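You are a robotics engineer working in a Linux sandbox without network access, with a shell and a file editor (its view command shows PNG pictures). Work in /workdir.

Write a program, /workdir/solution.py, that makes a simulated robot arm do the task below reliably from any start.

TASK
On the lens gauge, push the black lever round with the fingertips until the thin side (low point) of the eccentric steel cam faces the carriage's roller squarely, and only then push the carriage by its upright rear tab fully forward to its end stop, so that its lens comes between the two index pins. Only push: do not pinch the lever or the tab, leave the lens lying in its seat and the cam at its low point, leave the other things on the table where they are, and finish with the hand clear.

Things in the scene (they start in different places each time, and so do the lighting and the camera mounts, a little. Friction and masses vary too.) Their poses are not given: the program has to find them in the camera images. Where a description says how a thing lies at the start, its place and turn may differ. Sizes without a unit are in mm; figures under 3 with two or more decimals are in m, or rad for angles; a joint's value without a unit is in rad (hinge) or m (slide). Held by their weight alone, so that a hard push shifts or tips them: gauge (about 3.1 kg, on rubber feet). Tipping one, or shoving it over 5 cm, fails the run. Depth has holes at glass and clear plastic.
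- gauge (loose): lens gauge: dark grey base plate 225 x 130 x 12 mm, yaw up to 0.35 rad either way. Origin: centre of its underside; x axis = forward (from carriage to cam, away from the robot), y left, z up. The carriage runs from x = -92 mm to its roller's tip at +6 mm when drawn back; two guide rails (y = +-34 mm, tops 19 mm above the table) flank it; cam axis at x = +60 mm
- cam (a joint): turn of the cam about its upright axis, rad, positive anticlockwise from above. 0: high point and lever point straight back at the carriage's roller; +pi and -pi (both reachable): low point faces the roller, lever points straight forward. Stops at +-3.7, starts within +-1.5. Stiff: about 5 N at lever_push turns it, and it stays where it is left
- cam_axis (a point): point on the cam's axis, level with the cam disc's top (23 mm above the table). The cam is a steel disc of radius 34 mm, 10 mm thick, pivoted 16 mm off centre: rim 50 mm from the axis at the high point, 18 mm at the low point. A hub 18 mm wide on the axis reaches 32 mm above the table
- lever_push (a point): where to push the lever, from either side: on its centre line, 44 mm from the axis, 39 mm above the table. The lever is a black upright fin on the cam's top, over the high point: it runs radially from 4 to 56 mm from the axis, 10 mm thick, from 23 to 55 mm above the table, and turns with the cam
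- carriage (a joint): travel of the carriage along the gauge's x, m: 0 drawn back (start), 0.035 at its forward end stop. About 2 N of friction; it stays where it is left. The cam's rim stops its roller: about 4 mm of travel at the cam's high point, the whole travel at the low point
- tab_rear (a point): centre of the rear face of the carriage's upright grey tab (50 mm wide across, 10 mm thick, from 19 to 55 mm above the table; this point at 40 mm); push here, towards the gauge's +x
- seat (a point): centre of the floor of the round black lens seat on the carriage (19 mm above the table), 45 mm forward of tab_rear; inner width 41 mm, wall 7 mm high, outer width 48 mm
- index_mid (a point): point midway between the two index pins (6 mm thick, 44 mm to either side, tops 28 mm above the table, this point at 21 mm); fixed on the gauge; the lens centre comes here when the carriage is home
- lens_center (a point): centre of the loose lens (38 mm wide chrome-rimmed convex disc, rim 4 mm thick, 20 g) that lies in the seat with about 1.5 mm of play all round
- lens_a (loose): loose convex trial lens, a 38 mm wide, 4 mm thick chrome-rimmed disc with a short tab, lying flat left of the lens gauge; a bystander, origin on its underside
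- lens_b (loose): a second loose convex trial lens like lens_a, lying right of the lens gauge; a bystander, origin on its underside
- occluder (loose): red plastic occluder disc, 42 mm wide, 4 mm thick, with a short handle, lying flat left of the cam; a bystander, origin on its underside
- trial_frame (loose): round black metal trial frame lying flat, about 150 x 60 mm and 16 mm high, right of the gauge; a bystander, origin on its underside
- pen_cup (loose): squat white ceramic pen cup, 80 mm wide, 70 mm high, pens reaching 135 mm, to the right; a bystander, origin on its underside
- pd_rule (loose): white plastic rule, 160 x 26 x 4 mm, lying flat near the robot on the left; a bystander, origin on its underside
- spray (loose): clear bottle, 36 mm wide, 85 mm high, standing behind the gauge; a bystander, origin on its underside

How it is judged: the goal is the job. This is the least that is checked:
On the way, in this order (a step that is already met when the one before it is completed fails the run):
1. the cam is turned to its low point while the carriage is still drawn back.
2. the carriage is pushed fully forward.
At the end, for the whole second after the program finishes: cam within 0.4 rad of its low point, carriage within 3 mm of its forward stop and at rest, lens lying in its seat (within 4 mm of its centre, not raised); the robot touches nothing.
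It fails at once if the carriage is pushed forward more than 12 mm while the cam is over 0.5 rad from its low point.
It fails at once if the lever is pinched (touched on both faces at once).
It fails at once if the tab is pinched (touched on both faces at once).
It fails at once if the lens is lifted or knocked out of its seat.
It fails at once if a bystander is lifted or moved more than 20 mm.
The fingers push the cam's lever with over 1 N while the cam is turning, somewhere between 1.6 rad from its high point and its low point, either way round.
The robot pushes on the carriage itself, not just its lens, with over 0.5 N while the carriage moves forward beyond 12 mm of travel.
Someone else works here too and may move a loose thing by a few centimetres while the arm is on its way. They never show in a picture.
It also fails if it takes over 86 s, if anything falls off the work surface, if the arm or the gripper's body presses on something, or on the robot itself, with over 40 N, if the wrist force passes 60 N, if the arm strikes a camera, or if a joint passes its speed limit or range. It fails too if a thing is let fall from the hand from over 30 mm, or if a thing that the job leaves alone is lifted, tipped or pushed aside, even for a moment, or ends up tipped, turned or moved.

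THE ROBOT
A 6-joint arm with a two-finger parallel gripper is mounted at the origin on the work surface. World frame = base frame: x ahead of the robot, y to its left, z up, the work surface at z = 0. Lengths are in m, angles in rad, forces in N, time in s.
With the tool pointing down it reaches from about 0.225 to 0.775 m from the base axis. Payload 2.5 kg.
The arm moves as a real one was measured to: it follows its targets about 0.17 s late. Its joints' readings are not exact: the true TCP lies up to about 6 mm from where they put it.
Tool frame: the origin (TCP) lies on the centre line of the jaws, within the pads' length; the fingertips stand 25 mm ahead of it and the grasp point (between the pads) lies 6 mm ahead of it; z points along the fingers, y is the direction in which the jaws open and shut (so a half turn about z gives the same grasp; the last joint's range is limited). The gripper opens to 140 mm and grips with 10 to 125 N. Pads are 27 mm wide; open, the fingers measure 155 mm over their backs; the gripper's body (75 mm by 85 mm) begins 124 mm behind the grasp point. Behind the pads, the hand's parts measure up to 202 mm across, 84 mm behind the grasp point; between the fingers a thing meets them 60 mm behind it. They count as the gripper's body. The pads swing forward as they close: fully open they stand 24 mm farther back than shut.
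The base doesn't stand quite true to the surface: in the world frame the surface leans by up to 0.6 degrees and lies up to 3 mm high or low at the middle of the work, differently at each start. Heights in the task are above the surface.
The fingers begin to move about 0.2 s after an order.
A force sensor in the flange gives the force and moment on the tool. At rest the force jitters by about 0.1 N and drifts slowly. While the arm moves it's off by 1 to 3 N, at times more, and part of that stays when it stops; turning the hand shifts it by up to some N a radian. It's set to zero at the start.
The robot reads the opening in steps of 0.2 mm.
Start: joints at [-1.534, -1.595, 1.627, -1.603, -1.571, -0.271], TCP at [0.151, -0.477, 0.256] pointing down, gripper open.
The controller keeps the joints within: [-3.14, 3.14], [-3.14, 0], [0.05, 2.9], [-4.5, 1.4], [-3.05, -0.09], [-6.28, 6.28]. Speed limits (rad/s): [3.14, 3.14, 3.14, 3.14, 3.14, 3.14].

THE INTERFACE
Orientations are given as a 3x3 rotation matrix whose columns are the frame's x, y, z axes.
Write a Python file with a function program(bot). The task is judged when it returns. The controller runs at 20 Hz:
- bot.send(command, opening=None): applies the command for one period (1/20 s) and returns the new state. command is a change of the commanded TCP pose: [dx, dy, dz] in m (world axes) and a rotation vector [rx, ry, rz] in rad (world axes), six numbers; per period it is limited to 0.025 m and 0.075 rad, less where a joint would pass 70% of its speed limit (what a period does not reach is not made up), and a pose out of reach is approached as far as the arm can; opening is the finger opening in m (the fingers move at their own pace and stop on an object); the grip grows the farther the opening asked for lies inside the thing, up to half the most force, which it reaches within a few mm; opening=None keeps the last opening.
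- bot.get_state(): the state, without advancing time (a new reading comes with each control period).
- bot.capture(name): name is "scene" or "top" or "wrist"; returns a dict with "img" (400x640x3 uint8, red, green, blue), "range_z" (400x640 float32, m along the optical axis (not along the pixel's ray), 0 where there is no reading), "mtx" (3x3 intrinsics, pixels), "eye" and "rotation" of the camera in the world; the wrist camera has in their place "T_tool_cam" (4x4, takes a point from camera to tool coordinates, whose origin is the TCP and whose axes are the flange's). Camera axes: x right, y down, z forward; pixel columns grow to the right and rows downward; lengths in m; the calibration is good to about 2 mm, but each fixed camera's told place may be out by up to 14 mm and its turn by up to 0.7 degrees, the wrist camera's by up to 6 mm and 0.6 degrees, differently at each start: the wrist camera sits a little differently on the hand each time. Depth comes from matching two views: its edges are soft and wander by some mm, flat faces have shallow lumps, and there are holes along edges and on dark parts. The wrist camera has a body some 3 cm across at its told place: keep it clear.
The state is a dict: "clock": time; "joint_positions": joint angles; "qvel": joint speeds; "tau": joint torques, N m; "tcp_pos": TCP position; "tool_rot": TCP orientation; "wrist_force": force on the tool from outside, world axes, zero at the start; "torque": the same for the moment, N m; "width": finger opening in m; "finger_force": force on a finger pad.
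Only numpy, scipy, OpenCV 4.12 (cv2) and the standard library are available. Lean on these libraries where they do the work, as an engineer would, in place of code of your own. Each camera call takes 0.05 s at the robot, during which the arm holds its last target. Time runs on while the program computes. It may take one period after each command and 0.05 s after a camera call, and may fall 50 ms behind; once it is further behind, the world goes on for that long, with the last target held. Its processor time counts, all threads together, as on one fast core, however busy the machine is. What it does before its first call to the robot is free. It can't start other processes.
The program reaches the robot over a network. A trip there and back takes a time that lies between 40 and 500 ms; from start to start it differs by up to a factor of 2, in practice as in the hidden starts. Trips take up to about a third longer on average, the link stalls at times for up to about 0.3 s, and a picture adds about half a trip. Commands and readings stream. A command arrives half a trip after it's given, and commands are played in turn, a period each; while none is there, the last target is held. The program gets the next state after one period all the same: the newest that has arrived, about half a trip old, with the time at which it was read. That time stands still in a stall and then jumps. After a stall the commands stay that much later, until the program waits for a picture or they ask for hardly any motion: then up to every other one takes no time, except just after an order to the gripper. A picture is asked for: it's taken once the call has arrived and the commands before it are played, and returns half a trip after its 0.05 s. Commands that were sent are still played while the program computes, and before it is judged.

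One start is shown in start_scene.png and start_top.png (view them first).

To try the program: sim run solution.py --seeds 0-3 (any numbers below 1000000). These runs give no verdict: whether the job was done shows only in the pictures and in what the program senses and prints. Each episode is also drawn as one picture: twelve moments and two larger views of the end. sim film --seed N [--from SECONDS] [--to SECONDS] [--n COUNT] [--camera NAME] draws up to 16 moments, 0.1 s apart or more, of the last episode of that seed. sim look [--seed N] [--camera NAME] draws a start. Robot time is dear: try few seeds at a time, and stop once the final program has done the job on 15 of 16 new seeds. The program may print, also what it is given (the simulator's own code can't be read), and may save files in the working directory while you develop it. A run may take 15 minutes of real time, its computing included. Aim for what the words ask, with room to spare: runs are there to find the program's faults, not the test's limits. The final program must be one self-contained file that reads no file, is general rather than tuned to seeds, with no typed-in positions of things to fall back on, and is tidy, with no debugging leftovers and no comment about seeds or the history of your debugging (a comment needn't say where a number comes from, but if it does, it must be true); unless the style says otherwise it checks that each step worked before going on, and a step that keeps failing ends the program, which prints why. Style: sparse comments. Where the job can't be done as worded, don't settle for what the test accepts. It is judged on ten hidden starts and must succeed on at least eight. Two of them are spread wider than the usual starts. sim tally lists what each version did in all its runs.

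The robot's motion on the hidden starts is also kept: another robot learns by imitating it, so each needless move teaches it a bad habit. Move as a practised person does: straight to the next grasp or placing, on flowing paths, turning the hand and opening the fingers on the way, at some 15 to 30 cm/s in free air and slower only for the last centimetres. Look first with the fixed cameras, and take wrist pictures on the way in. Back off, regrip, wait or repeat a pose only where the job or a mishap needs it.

View /workdir/start_scene.png

View /workdir/start_top.png

```bash
cd /workdir; ls -la; sim --help; sim run --help; sim look --help; sim film --help; nproc; python3 -V
```

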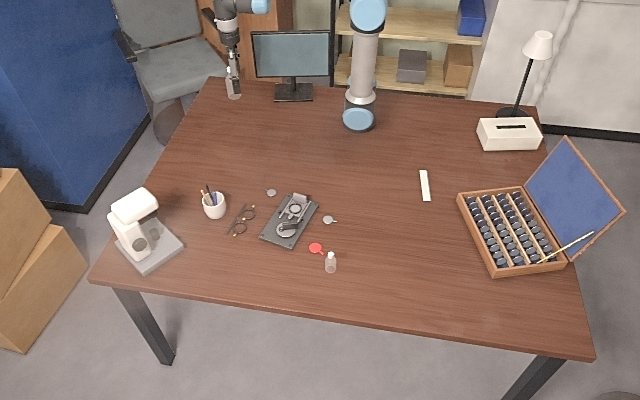

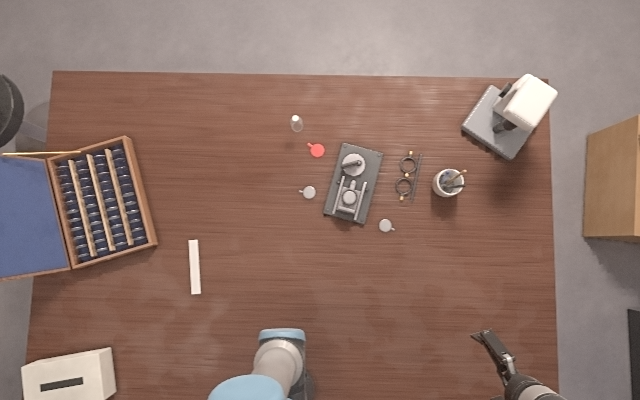

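```text
total 684
drwxr-xr-x  3 agent agent   4096 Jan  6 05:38 .
drwxr-xr-x 23 root  root    4096 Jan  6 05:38 ..
drwxr-xr-x  2 agent agent   4096 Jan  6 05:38 pics
-rw-r--r--  1 agent agent 366683 Jan  1  1970 start_scene.png
-rw-r--r--  1 agent agent 317505 Jan  1  1970 start_top.png
usage: sim [-h] {run,look,film,tally} ...

positional arguments:
  {run,look,film,tally}

options:
  -h, --help            show this help message and exit
usage: sim run [-h] [--seeds SEEDS] [--film] program

positional arguments:
  program

options:
  -h, --help     show this help message and exit
  --seeds SEEDS
  --film
usage: sim look [-h] [--seed SEED] [--camera CAMERA]

options:
  -h, --help       show this help message and exit
  --seed SEED
  --camera CAMERA
usage: sim film [-h] [--seed SEED] [--from START] [--to STOP] [--n N]
                [--camera CAMERA]

options:
  -h, --help       show this help message and exit
  --seed SEED
  --from START
  --to STOP
  --n N
  --camera CAMERA
4
Python 3.13.15
```

```bash
cd /workdir; mkdir -p data; cat > probe0.py <<'E'
import numpy as np, pickle, time
def program(bot):
    d={n:bot.capture(n) for n in ("top","scene","wrist")}
    d['s']=bot.get_state()
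    np.set_printoptions(precision=4,suppress=True)
    for n in ("top","scene","wrist"):
        print(n,{k:v for k,v in d[n].items() if k not in('img','range_z')})
    print(d['s'])
    pickle.dump(d,open('data/p0_%d.pkl'%(int(abs(d['top']['eye'][0])*1e6)),'wb'))
E
sim run probe0.py --seeds 0-3; ls data pics; sim look --seed 0 --camera wrist; sim tally; python3 -c "import matplotlib; print(1)"
```

```text
seed 0: ran (2.14 s)
  peaks (forces smoothed over 0.04 s; joint_speed as a share of its limit): {'wrist_N': 0.03, 'joint_speed': 0.0}
  printed:
    top {'mtx': array([[404.8104,   0.    , 318.9699],
           [  0.    , 404.8104, 200.5729],
           [  0.    ,   0.    ,   1.    ]]), 'eye': array([ 0.4245, -0.1067,  1.1963]), 'rotation': array([[-0.013 , -0.9947,  0.1023],
           [-0.9999,  0.0134,  0.0028],
           [-0.0042, -0.1022, -0.9948]])}
    scene {'mtx': array([[454.7738,   0.    , 316.6738],
           [  0.    , 454.7738, 201.4824],
           [  0.    ,   0.    ,   1.    ]]), 'eye': array([1.5941, 0.0998, 1.2717]), 'rotation': array([[-0.1846,  0.7274, -0.6609],
           [ 0.9827,  0.1487, -0.1108],
           [ 0.0177, -0.6699, -0.7423]])}
    wrist {'mtx': array([[314.6901,   0.    , 318.922 ],
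           [  0.    , 314.6901, 196.9166],
           [  0.    ,   0.    ,   1.    ]]), 'T_tool_cam': array([[ 0.0009, -0.9685, -0.2491,  0.084 ],
           [ 1.    ,  0.0012, -0.0008,  0.0166],
           [ 0.0011, -0.2491,  0.9685, -0.1992],
           [ 0.    ,  0.    ,  0.    ,  1.    ]])}
    {'clock': 0.7667, 'joint_positions': array([-1.5343, -1.5945,  1.6272, -1.6035, -1.5708, -0.2713]), 'qvel': array([-0.0006, -0.0009,  0.0012, -0.001 , -0.0009, -0.0016]), 'tau': array([ -0.0999, -22.4239, -23.714 ,  -2.6413,   0.01  ,   0.0185]), 'tcp_pos': array([ 0.1515, -0.4765,  0.2562]), 'tool_rot': array([[ 0.303, -0.953, -0.   ],
           [-0.953, -0.303, -0.   ],
           [ 0.   ,  0.   , -1.   ]]), 'wrist_force': array([-0.1006, -0.0497, -0.0517]), 'torque': array([ 0.0069, -0.0018, -0.0014]), 'finger_force': 0.0, 'width': 0.13992}
seed 1: ran (2.21 s)
  peaks (forces smoothed over 0.04 s; joint_speed as a share of its limit): {'wrist_N': 0.02, 'joint_speed': 0.0}
  printed:
    top {'mtx': array([[404.8104,   0.    , 318.9699],
           [  0.    , 404.8104, 200.5729],
           [  0.    ,   0.    ,   1.    ]]), 'eye': array([ 0.4061, -0.0861,  1.21  ]), 'rotation': array([[-0.0202, -0.9944,  0.1033],
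           [-0.9998,  0.0207,  0.0043],
           [-0.0064, -0.1032, -0.9946]])}
    scene {'mtx': array([[454.7738,   0.    , 316.6738],
           [  0.    , 454.7738, 201.4824],
           [  0.    ,   0.    ,   1.    ]]), 'eye': array([1.6106, 0.0862, 1.2145]), 'rotation': array([[-0.1637,  0.7211, -0.6732],
           [ 0.9865,  0.1263, -0.1047],
           [ 0.0095, -0.6812, -0.732 ]])}
    wrist {'mtx': array([[314.6901,   0.    , 318.922 ],
           [  0.    , 314.6901, 196.9166],
           [  0.    ,   0.    ,   1.    ]]), 'T_tool_cam': array([[ 0.0009, -0.9685, -0.2491,  0.084 ],
           [ 1.    ,  0.0012, -0.0008,  0.0166],
           [ 0.0011, -0.2491,  0.9685, -0.1992],
           [ 0.    ,  0.    ,  0.    ,  1.    ]])}
    {'clock': 0.8083, 'joint_positions': array([-1.5343, -1.5945,  1.6272, -1.6035, -1.5708, -0.2713]), 'qvel': array([-0.0024,  0.0019,  0.0019,  0.0009,  0.0012, -0.0027]), 'tau': array([  0.2156, -22.666 , -23.6886,  -2.6248,   0.0237,  -0.0113]), 'tcp_pos': array([ 0.1515, -0.4765,  0.2562]), 'tool_rot': array([[ 0.303, -0.953, -0.   ],
           [-0.953, -0.303, -0.   ],
           [ 0.   ,  0.   , -1.   ]]), 'wrist_force': array([0.0586, 0.0202, 0.1118]), 'torque': array([ 0.0068,  0.0026, -0.0043]), 'finger_force': 0.0, 'width': 0.13992}
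seed 2: ran (2.24 s)
  peaks (forces smoothed over 0.04 s; joint_speed as a share of its limit): {'wrist_N': 0.02, 'joint_speed': 0.0}
  printed:
    top {'mtx': array([[404.8104,   0.    , 318.9699],
           [  0.    , 404.8104, 200.5729],
           [  0.    ,   0.    ,   1.    ]]), 'eye': array([ 0.4122, -0.0826,  1.2242]), 'rotation': array([[ 0.0108, -0.9936,  0.1122],
           [-0.9998, -0.0127, -0.0161],
           [ 0.0174, -0.112 , -0.9936]])}
    scene {'mtx': array([[454.7738,   0.    , 316.6738],
           [  0.    , 454.7738, 201.4824],
           [  0.    ,   0.    ,   1.    ]]), 'eye': array([1.6078, 0.1122, 1.2478]), 'rotation': array([[-0.1822,  0.7299, -0.6588],
           [ 0.9833,  0.1331, -0.1245],
           [-0.0032, -0.6705, -0.7419]])}
    wrist {'mtx': array([[314.6901,   0.    , 318.922 ],
           [  0.    , 314.6901, 196.9166],
           [  0.    ,   0.    ,   1.    ]]), 'T_tool_cam': array([[ 0.0009, -0.9685, -0.2491,  0.084 ],
           [ 1.    ,  0.0012, -0.0008,  0.0166],
           [ 0.0011, -0.2491,  0.9685, -0.1991],
           [ 0.    ,  0.    ,  0.    ,  1.    ]])}
    {'clock': 0.8667, 'joint_positions': array([-1.5343, -1.5945,  1.6272, -1.6035, -1.5708, -0.2713]), 'qvel': array([-0.0012,  0.0004, -0.0012, -0.0003,  0.0001, -0.0011]), 'tau': array([ -0.1524, -22.3757, -23.728 ,  -2.6307,   0.0092,   0.0077]), 'tcp_pos': array([ 0.1515, -0.4765,  0.2562]), 'tool_rot': array([[ 0.303, -0.953, -0.   ],
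           [-0.953, -0.303, -0.   ],
           [ 0.   ,  0.   , -1.   ]]), 'wrist_force': array([ 0.0132, -0.1691,  0.0486]), 'torque': array([ 0.0032, -0.0026,  0.0061]), 'finger_force': 0.0, 'width': 0.13992}
seed 3: ran (2.49 s)
  peaks (forces smoothed over 0.04 s; joint_speed as a share of its limit): {'wrist_N': 0.02, 'joint_speed': 0.0}
  printed:
    top {'mtx': array([[404.8104,   0.    , 318.9699],
           [  0.    , 404.8104, 200.5729],
           [  0.    ,   0.    ,   1.    ]]), 'eye': array([ 0.4154, -0.0931,  1.2185]), 'rotation': array([[ 0.0237, -0.9959,  0.0875],
           [-0.9997, -0.0231,  0.0085],
           [-0.0065, -0.0876, -0.9961]])}
    scene {'mtx': array([[454.7738,   0.    , 316.6738],
           [  0.    , 454.7738, 201.4824],
           [  0.    ,   0.    ,   1.    ]]), 'eye': array([1.6   , 0.1022, 1.2567]), 'rotation': array([[-0.1838,  0.7375, -0.6499],
           [ 0.9829,  0.133 , -0.127 ],
           [-0.0073, -0.6622, -0.7493]])}
    wrist {'mtx': array([[314.6901,   0.    , 318.922 ],
           [  0.    , 314.6901, 196.9166],
           [  0.    ,   0.    ,   1.    ]]), 'T_tool_cam': array([[ 0.0009, -0.9685, -0.2491,  0.084 ],
           [ 1.    ,  0.0012, -0.0008,  0.0166],
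           [ 0.0011, -0.2491,  0.9685, -0.1992],
           [ 0.    ,  0.    ,  0.    ,  1.    ]])}
    {'clock': 1.0917, 'joint_positions': array([-1.5343, -1.5945,  1.6272, -1.6035, -1.5708, -0.2713]), 'qvel': array([ 0.0003,  0.0004, -0.002 ,  0.0014,  0.0002,  0.0012]), 'tau': array([ -0.2708, -22.55  , -23.6944,  -2.6128,  -0.0192,  -0.0039]), 'tcp_pos': array([ 0.1515, -0.4765,  0.2562]), 'tool_rot': array([[ 0.303, -0.953, -0.   ],
           [-0.953, -0.303, -0.   ],
           [ 0.   ,  0.   , -1.   ]]), 'wrist_force': array([ 0.1538, -0.0593,  0.0704]), 'torque': array([ 0.0079,  0.0034, -0.0045]), 'finger_force': 0.0, 'width': 0.13992}
4 run
data:
p0_406066.pkl
p0_412174.pkl
p0_415368.pkl
p0_424543.pkl

pics:
picture: /workdir/pics/look_1.png
version 1, probe0.py: 4 runs, on seeds 0-3; peak wrist force 0 N, highest fall 0 mm, largest shift of a thing to be left alone 0 mm
The program as it stands hasn't run.
Traceback (most recent call last):
  File "<string>", line 1, in <module>
    import matplotlib; print(1)
    ^^^^^^^^^^^^^^^^^
ModuleNotFoundError: No module named 'matplotlib'
```

View /workdir/pics/look_1.png

```bash
cd /workdir; cat > v0.py <<'E'
import numpy as np,cv2,pickle,glob
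rows=[]
for f in sorted(glob.glob('data/p0_*')):
    d=pickle.load(open(f,'rb'));c=d['top']
    z=c['range_z'];K=c['mtx'];v,u=np.mgrid[:400,:640]
    P=np.stack([(u-K[0,2])/K[0,0]*z,(v-K[1,2])/K[1,1]*z,z],-1)@c['rotation'].T+c['eye']
    h=cv2.applyColorMap(np.clip((P[...,2]+.02)/.09*255,0,255).astype('u1'),cv2.COLORMAP_TURBO);h[z==0]=0
    rows.append(np.hstack([cv2.resize(a[110:270,230:490],None,fx=3,fy=3,interpolation=cv2.INTER_CUBIC) for a in (c['img'][...,::-1],h)]))
cv2.imwrite('v.png',np.vstack(rows))
E
python3 v0.py
```

View /workdir/v.png

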